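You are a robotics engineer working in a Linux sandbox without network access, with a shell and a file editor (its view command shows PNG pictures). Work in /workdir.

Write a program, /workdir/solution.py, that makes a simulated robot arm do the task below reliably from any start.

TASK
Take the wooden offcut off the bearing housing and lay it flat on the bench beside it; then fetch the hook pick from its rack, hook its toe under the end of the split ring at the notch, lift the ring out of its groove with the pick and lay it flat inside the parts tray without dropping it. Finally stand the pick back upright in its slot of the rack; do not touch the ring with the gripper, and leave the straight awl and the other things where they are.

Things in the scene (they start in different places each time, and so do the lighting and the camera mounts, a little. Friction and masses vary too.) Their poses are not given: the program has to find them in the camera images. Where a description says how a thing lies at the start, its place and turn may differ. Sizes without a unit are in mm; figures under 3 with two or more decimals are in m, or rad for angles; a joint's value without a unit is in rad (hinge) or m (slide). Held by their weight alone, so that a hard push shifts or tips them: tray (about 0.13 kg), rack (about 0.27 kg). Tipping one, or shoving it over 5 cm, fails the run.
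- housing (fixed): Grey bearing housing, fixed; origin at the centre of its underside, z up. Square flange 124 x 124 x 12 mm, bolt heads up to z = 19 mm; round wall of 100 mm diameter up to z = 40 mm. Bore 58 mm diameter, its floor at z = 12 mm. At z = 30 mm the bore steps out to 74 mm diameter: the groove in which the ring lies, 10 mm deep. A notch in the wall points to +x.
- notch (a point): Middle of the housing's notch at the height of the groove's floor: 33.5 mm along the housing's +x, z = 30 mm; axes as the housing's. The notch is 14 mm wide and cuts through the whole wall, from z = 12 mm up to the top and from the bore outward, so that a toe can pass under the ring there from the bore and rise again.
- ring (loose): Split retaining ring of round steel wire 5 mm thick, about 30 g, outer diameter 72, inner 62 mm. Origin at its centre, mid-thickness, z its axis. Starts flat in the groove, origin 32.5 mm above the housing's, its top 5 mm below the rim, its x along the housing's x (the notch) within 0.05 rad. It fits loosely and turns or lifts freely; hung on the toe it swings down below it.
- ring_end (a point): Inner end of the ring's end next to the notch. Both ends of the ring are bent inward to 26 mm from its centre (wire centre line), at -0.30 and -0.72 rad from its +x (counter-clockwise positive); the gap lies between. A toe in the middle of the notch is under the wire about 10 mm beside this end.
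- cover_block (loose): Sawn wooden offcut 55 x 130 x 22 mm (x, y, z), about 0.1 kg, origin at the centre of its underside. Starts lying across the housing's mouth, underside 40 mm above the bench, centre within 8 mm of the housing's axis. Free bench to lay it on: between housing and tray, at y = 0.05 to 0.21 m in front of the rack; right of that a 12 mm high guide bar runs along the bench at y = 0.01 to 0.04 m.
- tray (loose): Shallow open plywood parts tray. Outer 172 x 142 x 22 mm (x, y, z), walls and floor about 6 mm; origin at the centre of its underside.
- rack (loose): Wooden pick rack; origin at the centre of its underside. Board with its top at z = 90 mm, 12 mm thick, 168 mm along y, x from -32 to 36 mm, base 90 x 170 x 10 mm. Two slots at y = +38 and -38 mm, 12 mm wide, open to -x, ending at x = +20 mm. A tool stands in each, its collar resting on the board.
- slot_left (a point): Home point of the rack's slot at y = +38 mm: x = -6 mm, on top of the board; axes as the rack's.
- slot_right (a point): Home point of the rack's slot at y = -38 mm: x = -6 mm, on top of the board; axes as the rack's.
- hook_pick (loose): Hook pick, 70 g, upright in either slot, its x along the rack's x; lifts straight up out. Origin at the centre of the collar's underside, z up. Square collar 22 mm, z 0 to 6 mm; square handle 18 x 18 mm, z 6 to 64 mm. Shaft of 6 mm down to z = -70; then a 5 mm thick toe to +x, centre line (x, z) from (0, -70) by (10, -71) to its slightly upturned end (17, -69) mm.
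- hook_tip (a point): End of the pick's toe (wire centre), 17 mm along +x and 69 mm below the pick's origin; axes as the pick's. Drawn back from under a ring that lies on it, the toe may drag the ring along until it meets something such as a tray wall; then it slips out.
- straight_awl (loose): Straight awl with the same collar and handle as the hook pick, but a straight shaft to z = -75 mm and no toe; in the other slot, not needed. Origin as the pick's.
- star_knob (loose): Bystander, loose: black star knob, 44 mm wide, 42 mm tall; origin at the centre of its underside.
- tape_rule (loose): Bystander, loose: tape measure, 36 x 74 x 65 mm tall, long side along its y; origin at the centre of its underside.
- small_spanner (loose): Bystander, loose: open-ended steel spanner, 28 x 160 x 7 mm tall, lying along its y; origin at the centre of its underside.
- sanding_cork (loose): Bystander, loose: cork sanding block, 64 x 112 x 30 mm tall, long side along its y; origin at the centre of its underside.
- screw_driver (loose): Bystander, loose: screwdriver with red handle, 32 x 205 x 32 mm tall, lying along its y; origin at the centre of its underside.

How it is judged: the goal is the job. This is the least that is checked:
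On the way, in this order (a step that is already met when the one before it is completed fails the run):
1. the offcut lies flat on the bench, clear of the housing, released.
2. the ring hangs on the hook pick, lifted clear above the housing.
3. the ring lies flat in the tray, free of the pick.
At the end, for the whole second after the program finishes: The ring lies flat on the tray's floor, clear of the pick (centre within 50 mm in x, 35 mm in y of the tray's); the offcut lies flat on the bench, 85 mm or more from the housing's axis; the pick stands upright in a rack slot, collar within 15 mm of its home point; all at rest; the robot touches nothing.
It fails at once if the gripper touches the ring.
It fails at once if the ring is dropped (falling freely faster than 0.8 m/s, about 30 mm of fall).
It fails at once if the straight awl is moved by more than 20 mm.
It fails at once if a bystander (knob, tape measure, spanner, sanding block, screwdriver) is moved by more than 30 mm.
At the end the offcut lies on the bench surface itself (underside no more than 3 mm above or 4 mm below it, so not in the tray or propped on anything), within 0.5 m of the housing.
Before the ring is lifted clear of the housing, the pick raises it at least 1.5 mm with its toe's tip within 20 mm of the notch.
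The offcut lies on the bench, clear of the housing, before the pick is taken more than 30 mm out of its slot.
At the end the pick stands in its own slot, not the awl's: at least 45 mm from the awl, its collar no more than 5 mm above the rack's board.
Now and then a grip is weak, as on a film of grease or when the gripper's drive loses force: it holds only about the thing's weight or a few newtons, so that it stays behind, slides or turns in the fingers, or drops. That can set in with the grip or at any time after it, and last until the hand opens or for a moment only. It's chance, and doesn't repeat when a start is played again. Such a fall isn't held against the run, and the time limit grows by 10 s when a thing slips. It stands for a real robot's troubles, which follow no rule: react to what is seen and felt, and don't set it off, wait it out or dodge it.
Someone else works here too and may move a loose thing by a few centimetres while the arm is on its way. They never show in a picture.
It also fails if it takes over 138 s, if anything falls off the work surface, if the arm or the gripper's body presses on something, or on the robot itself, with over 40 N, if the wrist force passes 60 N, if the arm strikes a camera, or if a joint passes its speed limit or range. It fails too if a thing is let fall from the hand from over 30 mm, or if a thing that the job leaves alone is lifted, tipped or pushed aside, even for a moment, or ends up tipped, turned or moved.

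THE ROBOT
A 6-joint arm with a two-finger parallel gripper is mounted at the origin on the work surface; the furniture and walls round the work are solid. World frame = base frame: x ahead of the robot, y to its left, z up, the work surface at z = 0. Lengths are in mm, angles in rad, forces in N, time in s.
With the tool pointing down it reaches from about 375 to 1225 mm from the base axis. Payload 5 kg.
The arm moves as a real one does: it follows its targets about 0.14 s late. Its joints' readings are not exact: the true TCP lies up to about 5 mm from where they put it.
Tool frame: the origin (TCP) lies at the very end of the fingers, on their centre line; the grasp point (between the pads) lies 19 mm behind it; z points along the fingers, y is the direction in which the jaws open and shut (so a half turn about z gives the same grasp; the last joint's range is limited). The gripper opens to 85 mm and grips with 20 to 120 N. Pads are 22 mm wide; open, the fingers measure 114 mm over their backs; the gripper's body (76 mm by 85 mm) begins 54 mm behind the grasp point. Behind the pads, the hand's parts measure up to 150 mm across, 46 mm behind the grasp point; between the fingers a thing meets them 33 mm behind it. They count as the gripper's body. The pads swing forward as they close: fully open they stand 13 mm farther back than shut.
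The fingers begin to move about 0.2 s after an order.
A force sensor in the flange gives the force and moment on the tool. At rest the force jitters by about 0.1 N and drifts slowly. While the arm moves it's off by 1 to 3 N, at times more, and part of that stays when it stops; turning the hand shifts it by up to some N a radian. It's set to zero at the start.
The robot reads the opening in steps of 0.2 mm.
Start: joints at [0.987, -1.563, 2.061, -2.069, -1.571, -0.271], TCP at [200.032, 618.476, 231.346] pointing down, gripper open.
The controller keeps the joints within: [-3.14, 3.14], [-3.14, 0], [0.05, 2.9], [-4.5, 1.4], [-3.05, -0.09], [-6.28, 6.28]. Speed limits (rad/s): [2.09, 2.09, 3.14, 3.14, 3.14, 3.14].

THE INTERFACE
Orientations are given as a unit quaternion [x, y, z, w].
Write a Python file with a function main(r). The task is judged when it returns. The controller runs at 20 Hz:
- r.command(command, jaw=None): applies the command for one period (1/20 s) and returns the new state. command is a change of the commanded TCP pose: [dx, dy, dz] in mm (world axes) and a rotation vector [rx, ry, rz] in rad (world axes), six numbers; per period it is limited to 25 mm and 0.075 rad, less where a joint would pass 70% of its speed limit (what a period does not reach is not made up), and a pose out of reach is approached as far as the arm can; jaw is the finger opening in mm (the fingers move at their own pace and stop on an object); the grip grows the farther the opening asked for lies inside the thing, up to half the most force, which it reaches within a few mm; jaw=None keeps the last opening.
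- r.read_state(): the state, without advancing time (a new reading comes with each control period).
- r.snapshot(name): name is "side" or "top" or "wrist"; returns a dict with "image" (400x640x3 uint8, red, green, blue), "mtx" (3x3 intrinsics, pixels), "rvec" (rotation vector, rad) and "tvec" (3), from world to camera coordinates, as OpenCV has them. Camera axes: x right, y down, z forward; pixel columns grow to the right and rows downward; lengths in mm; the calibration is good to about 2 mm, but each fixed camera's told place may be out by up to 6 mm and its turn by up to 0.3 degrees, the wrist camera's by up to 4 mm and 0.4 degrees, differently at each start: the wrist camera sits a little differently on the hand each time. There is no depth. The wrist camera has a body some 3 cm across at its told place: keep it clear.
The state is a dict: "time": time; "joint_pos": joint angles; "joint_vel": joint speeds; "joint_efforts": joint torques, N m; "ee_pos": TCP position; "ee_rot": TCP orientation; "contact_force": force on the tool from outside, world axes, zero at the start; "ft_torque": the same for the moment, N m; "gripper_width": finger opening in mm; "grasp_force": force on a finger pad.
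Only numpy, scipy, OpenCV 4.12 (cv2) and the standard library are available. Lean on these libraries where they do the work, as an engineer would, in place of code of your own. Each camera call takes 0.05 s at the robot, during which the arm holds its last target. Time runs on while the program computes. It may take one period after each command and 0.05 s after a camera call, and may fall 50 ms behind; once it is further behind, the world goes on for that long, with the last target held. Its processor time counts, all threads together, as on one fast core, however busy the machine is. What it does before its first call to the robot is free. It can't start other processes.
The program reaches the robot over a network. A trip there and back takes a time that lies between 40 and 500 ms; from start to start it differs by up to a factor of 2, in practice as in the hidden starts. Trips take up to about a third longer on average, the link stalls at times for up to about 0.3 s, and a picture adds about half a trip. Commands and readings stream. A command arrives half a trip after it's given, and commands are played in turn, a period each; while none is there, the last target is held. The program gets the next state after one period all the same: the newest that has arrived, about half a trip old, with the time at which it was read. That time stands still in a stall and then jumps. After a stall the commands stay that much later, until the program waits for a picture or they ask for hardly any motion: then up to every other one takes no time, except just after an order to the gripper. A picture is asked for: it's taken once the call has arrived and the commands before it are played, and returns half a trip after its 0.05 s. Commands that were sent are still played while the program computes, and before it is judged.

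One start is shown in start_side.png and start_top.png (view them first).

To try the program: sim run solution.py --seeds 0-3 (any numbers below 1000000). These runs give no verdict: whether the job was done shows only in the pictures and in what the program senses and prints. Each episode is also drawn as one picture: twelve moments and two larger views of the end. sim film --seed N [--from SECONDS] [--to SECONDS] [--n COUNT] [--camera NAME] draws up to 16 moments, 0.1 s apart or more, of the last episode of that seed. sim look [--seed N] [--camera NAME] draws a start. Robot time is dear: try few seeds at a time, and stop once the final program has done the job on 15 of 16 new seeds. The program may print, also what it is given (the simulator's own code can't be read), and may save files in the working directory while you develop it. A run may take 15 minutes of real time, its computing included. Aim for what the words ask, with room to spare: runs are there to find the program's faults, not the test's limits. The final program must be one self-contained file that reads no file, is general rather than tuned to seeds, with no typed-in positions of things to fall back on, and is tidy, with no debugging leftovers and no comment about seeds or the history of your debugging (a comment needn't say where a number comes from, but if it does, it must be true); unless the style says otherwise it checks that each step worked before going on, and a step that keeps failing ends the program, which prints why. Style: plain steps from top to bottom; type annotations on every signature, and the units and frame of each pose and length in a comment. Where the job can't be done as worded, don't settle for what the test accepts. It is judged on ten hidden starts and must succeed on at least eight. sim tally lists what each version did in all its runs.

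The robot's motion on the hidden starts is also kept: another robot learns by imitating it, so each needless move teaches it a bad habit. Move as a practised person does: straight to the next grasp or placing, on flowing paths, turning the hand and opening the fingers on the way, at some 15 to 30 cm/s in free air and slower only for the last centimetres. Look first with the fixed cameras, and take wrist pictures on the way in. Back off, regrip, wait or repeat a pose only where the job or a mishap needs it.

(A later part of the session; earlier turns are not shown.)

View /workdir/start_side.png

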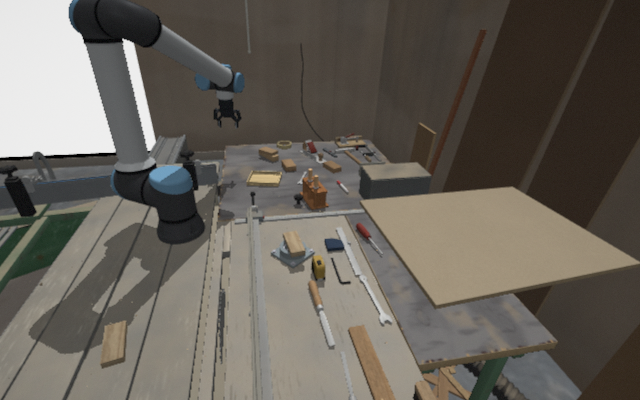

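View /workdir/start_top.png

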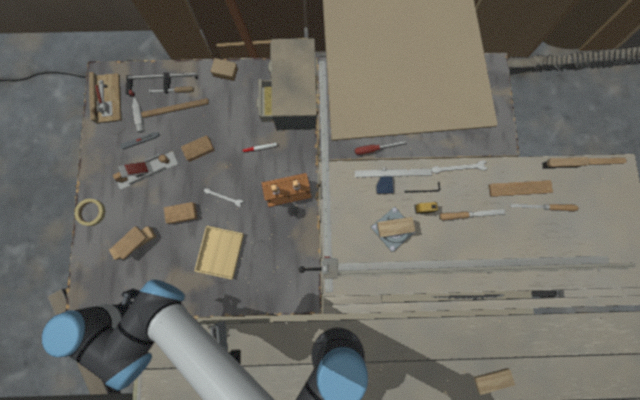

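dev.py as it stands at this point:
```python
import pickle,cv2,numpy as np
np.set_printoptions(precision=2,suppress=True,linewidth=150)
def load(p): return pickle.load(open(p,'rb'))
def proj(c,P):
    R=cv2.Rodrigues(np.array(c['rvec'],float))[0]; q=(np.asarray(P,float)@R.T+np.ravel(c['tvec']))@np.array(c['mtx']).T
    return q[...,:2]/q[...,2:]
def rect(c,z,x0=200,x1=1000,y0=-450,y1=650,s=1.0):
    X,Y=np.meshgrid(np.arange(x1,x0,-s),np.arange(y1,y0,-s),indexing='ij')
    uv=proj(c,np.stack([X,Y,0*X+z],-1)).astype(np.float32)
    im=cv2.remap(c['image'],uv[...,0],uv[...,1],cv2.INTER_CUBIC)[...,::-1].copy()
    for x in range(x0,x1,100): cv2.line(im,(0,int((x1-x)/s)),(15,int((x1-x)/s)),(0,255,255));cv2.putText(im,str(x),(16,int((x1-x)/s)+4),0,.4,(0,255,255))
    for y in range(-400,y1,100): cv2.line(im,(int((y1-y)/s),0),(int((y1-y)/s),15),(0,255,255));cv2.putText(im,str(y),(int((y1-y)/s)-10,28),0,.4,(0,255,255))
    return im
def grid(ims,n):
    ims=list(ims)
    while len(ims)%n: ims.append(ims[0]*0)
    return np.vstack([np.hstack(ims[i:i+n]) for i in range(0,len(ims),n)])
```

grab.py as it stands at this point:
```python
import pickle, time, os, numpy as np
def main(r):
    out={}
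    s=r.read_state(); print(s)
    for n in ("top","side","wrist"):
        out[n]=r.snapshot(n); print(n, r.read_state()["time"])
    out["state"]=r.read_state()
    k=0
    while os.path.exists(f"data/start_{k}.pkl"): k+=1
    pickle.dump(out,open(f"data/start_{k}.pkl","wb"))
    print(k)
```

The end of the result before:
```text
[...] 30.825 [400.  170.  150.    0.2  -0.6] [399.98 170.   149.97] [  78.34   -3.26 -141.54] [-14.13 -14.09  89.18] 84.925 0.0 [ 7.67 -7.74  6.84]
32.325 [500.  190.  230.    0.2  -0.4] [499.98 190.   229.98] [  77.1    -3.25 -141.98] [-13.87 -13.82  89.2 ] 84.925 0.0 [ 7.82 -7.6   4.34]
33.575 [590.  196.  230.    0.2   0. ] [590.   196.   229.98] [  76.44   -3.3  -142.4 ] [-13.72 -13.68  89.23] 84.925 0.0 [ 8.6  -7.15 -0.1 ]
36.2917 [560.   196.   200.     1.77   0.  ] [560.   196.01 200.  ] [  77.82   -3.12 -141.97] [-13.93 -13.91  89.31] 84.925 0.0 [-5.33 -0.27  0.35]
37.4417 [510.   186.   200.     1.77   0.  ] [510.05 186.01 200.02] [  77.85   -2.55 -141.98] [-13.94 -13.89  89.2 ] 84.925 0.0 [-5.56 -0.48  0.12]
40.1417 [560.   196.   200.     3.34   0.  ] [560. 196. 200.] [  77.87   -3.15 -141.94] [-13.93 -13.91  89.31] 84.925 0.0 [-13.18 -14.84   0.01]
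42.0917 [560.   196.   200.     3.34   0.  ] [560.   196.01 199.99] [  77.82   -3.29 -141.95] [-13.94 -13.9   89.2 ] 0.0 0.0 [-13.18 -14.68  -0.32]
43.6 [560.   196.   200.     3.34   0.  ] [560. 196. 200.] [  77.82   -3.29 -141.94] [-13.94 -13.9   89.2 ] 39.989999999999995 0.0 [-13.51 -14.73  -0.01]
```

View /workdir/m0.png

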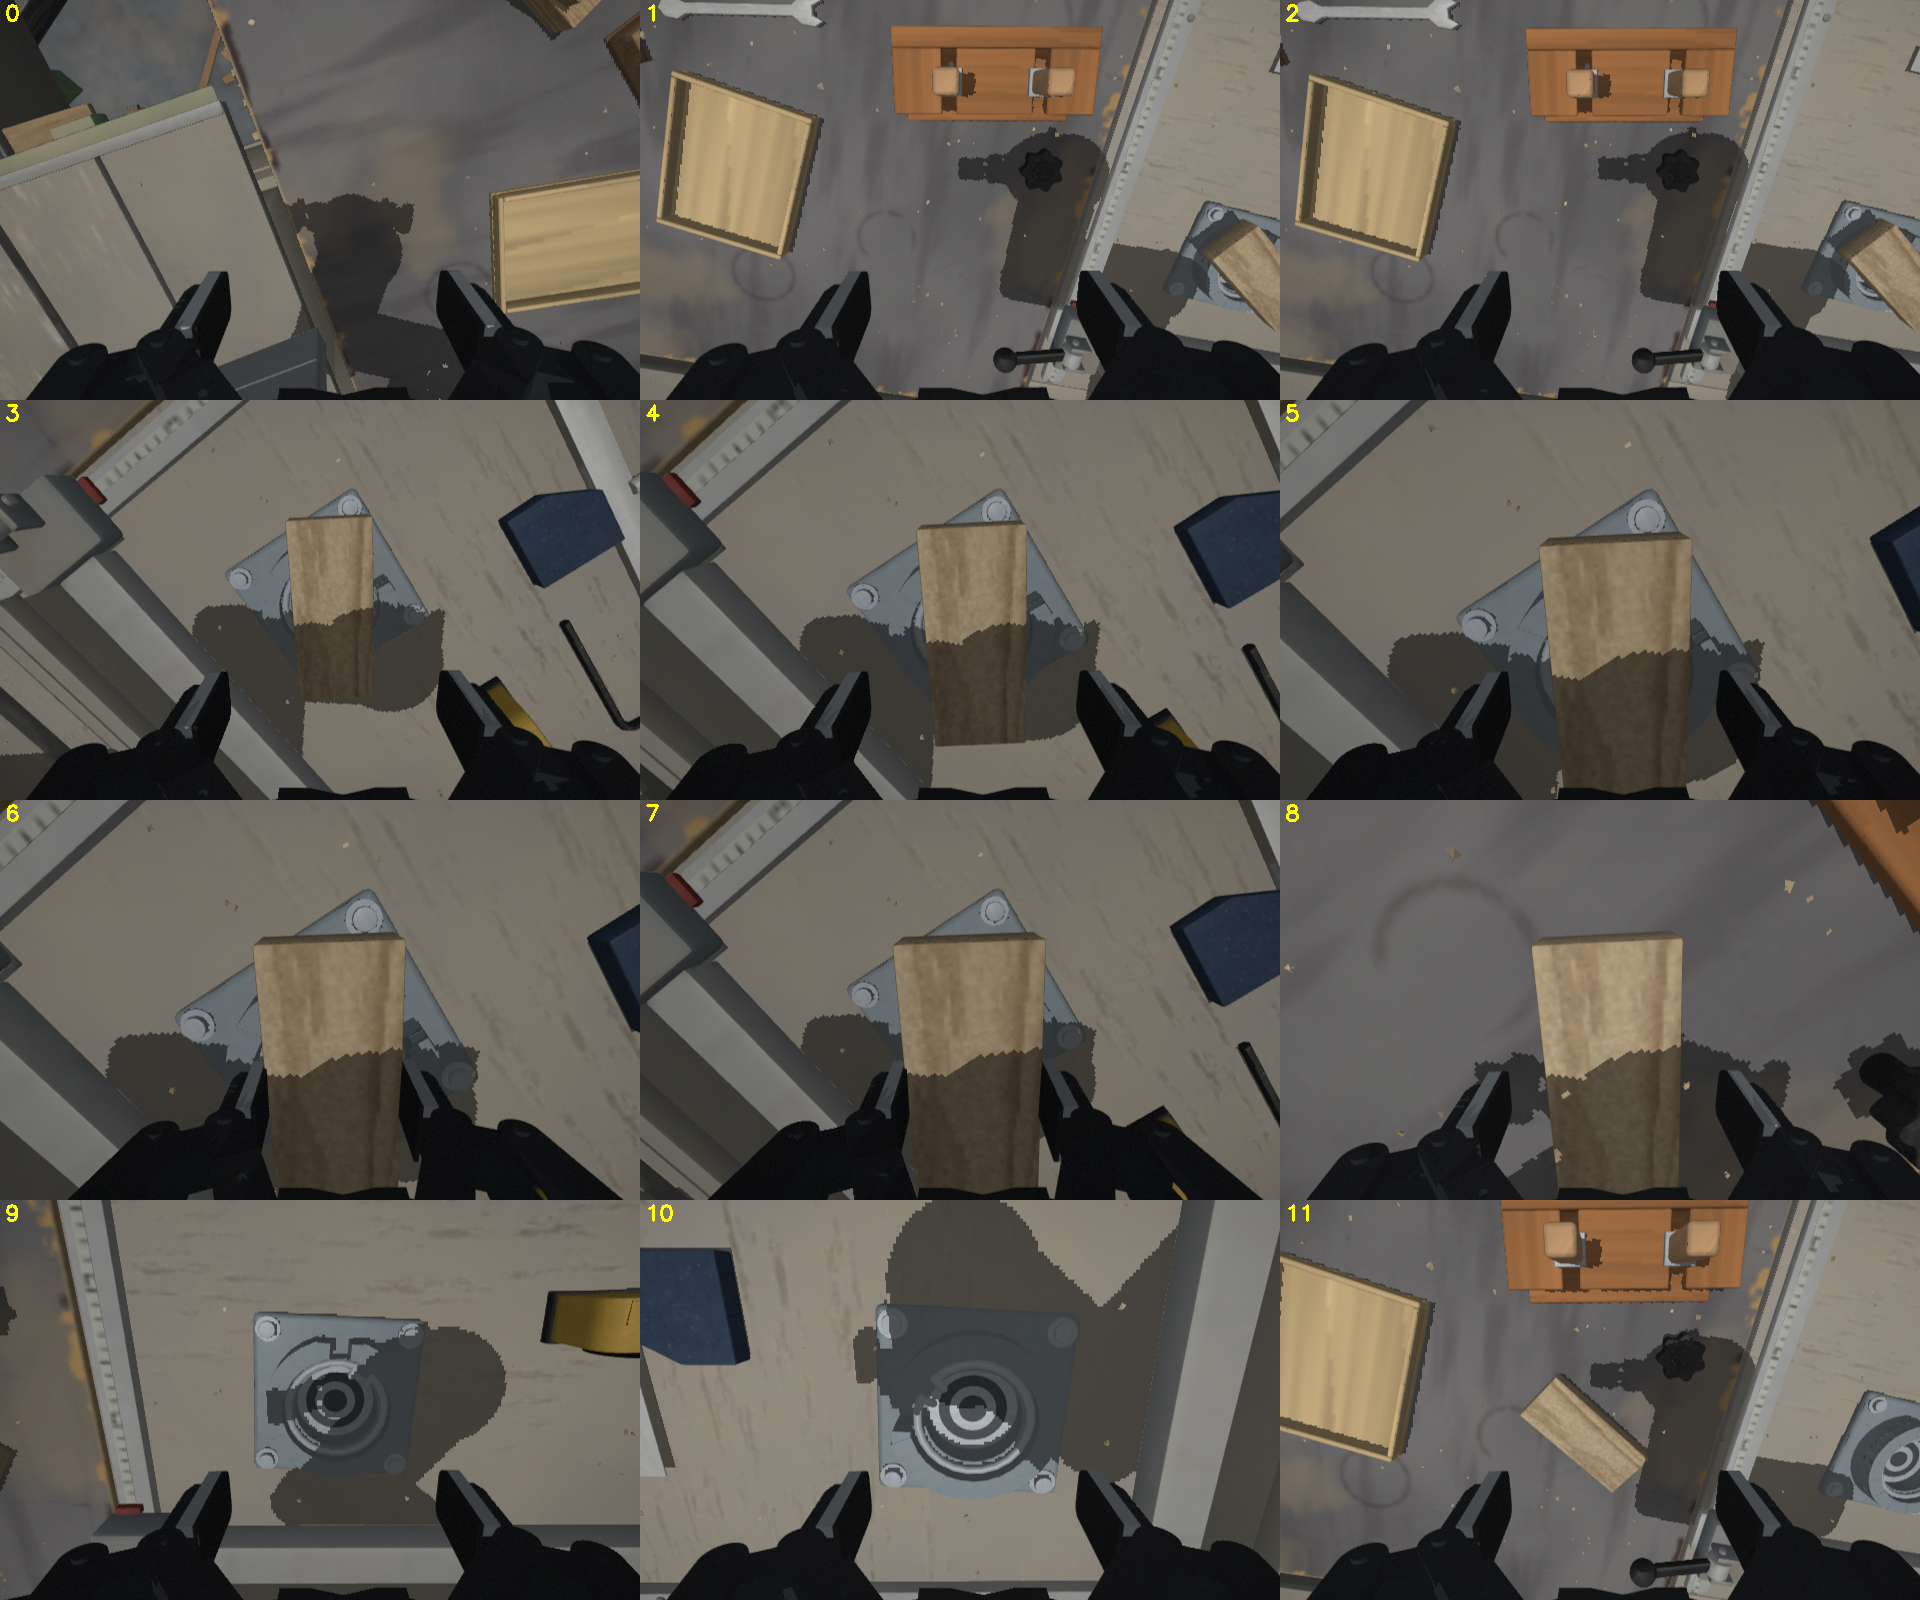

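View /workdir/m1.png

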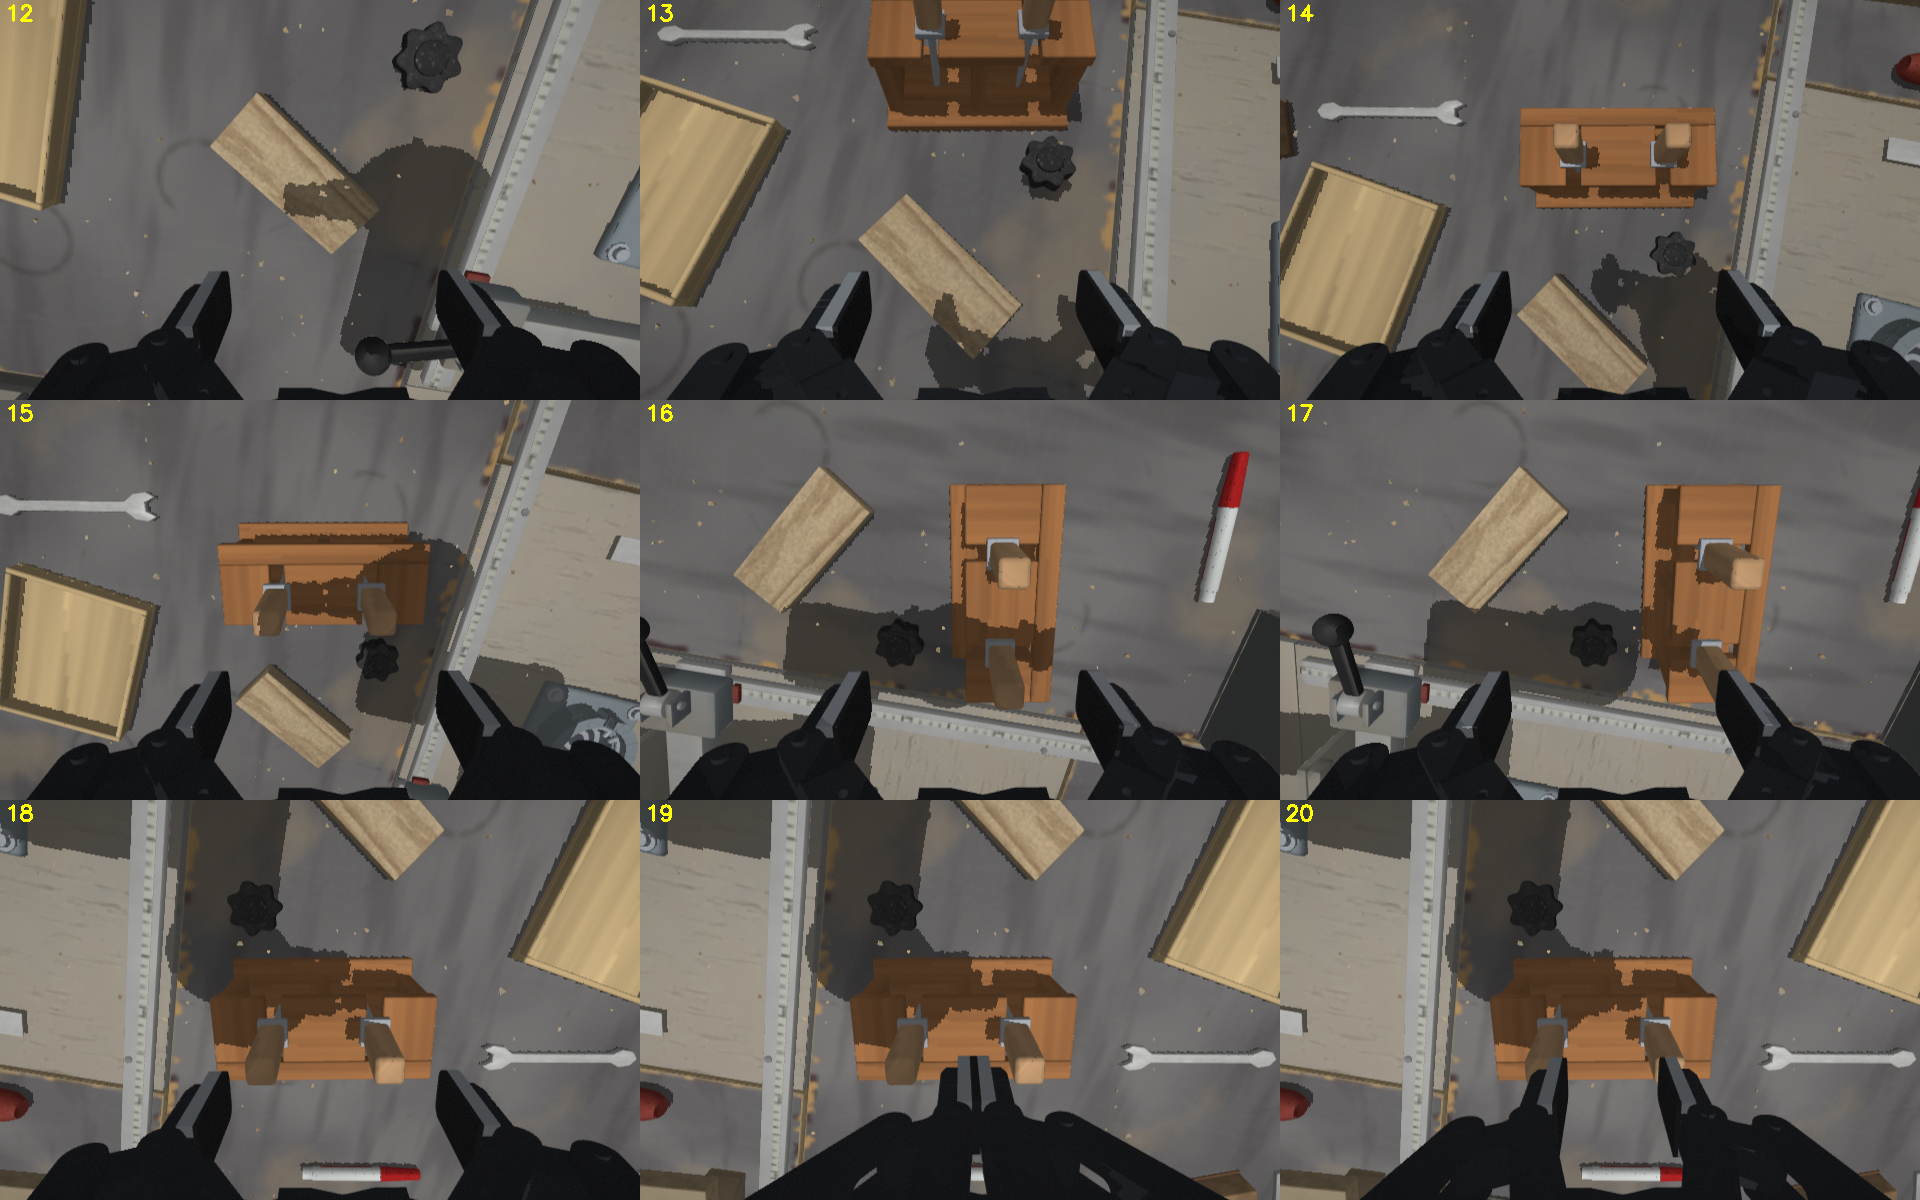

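```bash
cd /workdir; python3 -c "
from dev import *
log,p=load('data/ex0.pkl')
def z(i,x,y,w=240,h=160,s=4,g=.6):
  im=p[i]['image'][y:y+h,x:x+w,::-1]
  im=(255*(im/255.)**g).astype(np.uint8)
  return cv2.resize(im,None,fx=s,fy=s,interpolation=cv2.INTER_CUBIC)
cv2.imwrite('m0.png',grid([z(13,220,0),z(2,230,0),z(9,220,110),z(10,220,130),z(18,200,140),z(15,200,100)],2))
"
```

View /workdir/m0.png

View /workdir/pics/film_2_0.png

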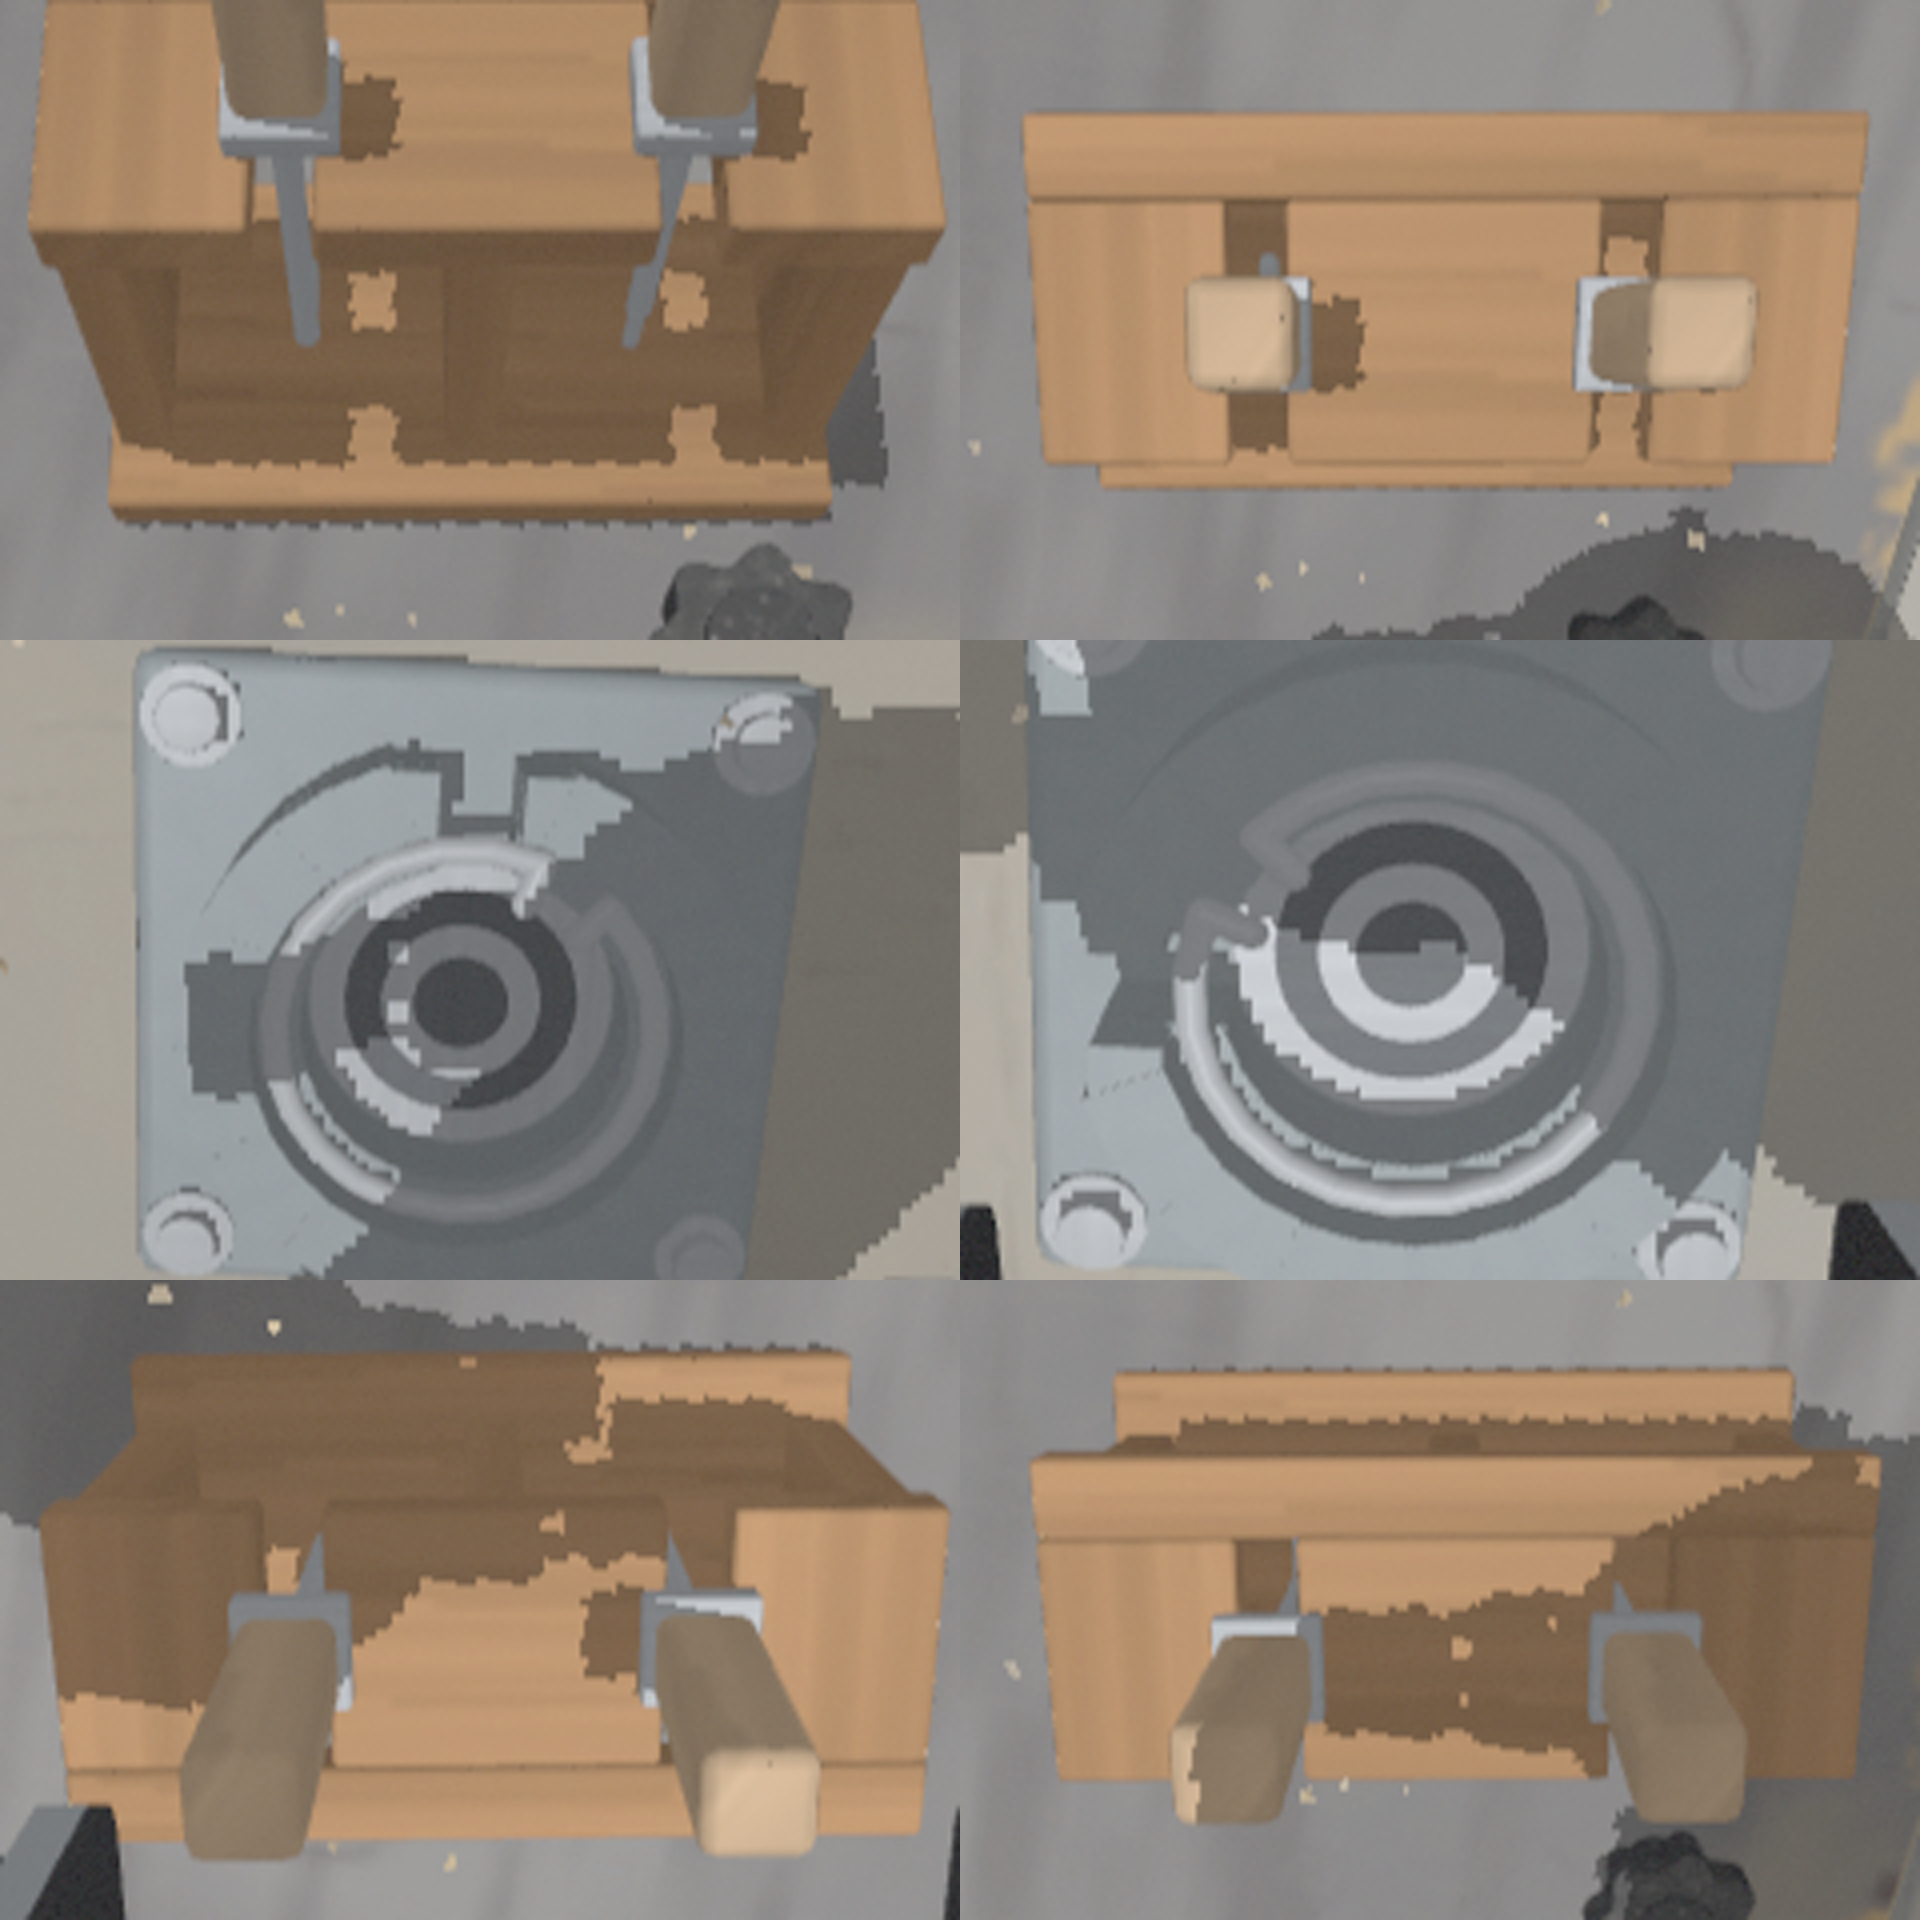

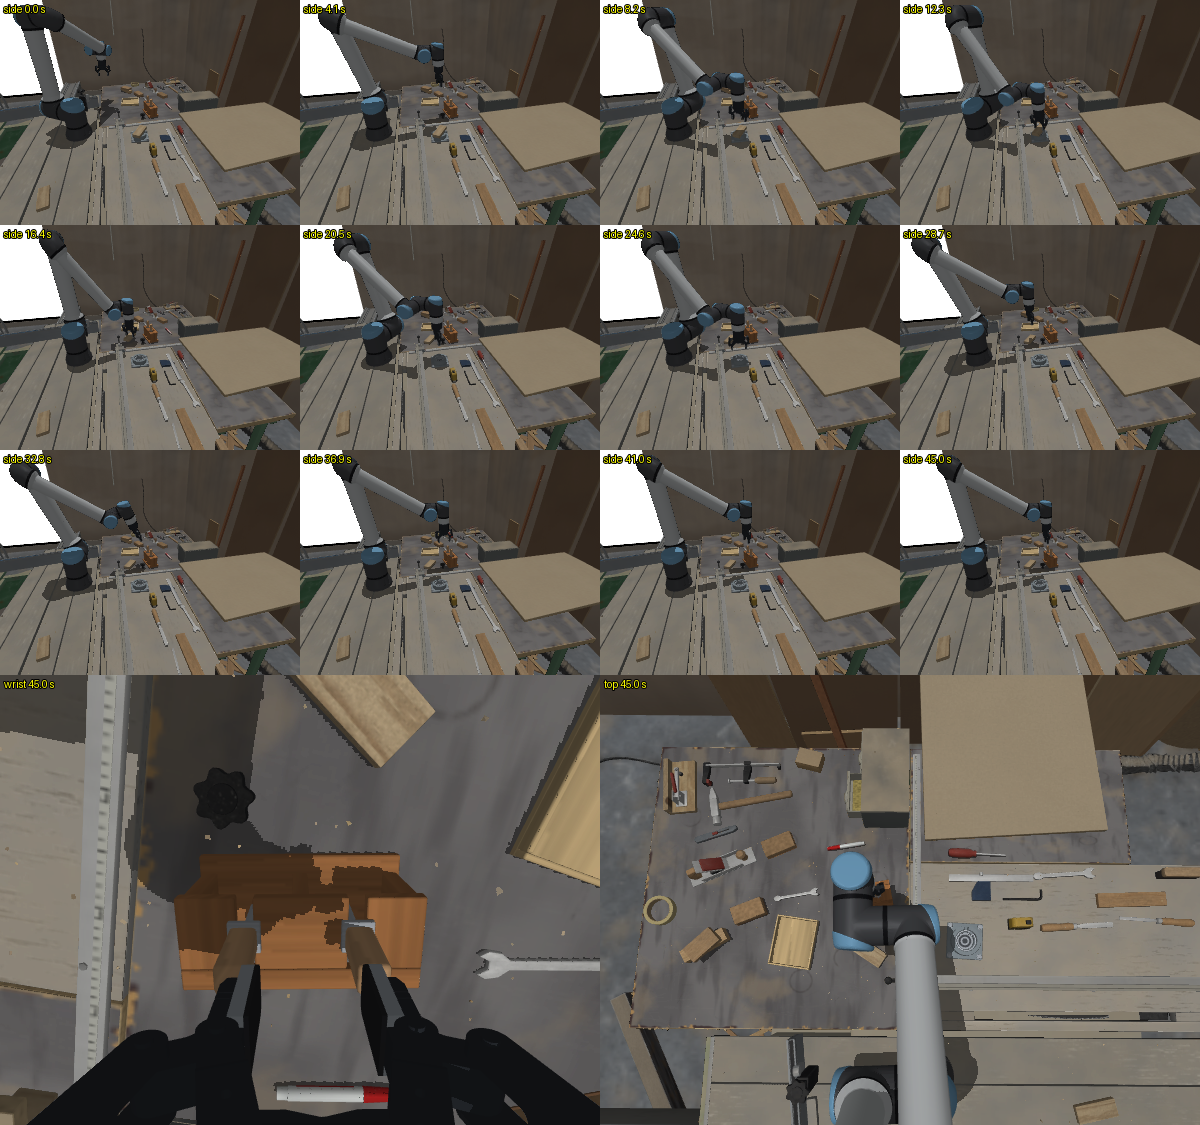

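```bash
cd /workdir; python3 -c "
from dev import *
log,p=load('data/ex0.pkl')
o=[]
for i in (2,4,9,10):
  L=np.log(cv2.GaussianBlur(p[i]['image'].astype(np.float32),(0,0),.8)+2)
  a=L[...,0]-L[...,2];b=L[...,1]-(L[...,0]+L[...,2])/2
  o+=[np.clip((a+.3)*200,0,255),np.clip(128+b*1500,0,255),np.clip((L.mean(2)-2.5)*90,0,255)]
cv2.imwrite('m0.png',grid(o,3).astype(np.uint8))
def z(i,x,y,w=320,h=160,s=6,g=.5):
  im=p[i]['image'][y:y+h,x:x+w,::-1]
  im=(255*(im/255.)**g).astype(np.uint8)
  return cv2.resize(im,None,fx=s,fy=s,interpolation=cv2.INTER_CUBIC)
cv2.imwrite('m1.png',grid([z(0,170,240),z(20,170,240)],1))
"; sed -i 's/for n in ("top","side","wrist")/for n in ("top","wrist")/; s/; print(s)//; s/; print(n, r.*//; s/print(k)/print(k,out["state"]["time"])/' grab.py; for s in $(seq 1 23); do sim run grab.py --seeds $s | grep -A1 printed | tail -1; done
```

View /workdir/m0.png

View /workdir/m1.png

```text
    1 0.75
    2 0.6833
    3 0.9833
    4 0.8333
    5 0.7833
    6 0.8
    7 1.15
    8 1.0083
    9 0.9417
    10 0.9083
    11 0.7167
    12 0.7167
    13 0.775
    14 0.7
    15 0.9417
    16 0.825
    17 0.725
    18 0.8
    19 0.8
    20 1.2583
    21 0.7417
    22 0.7
    23 0.9917
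```

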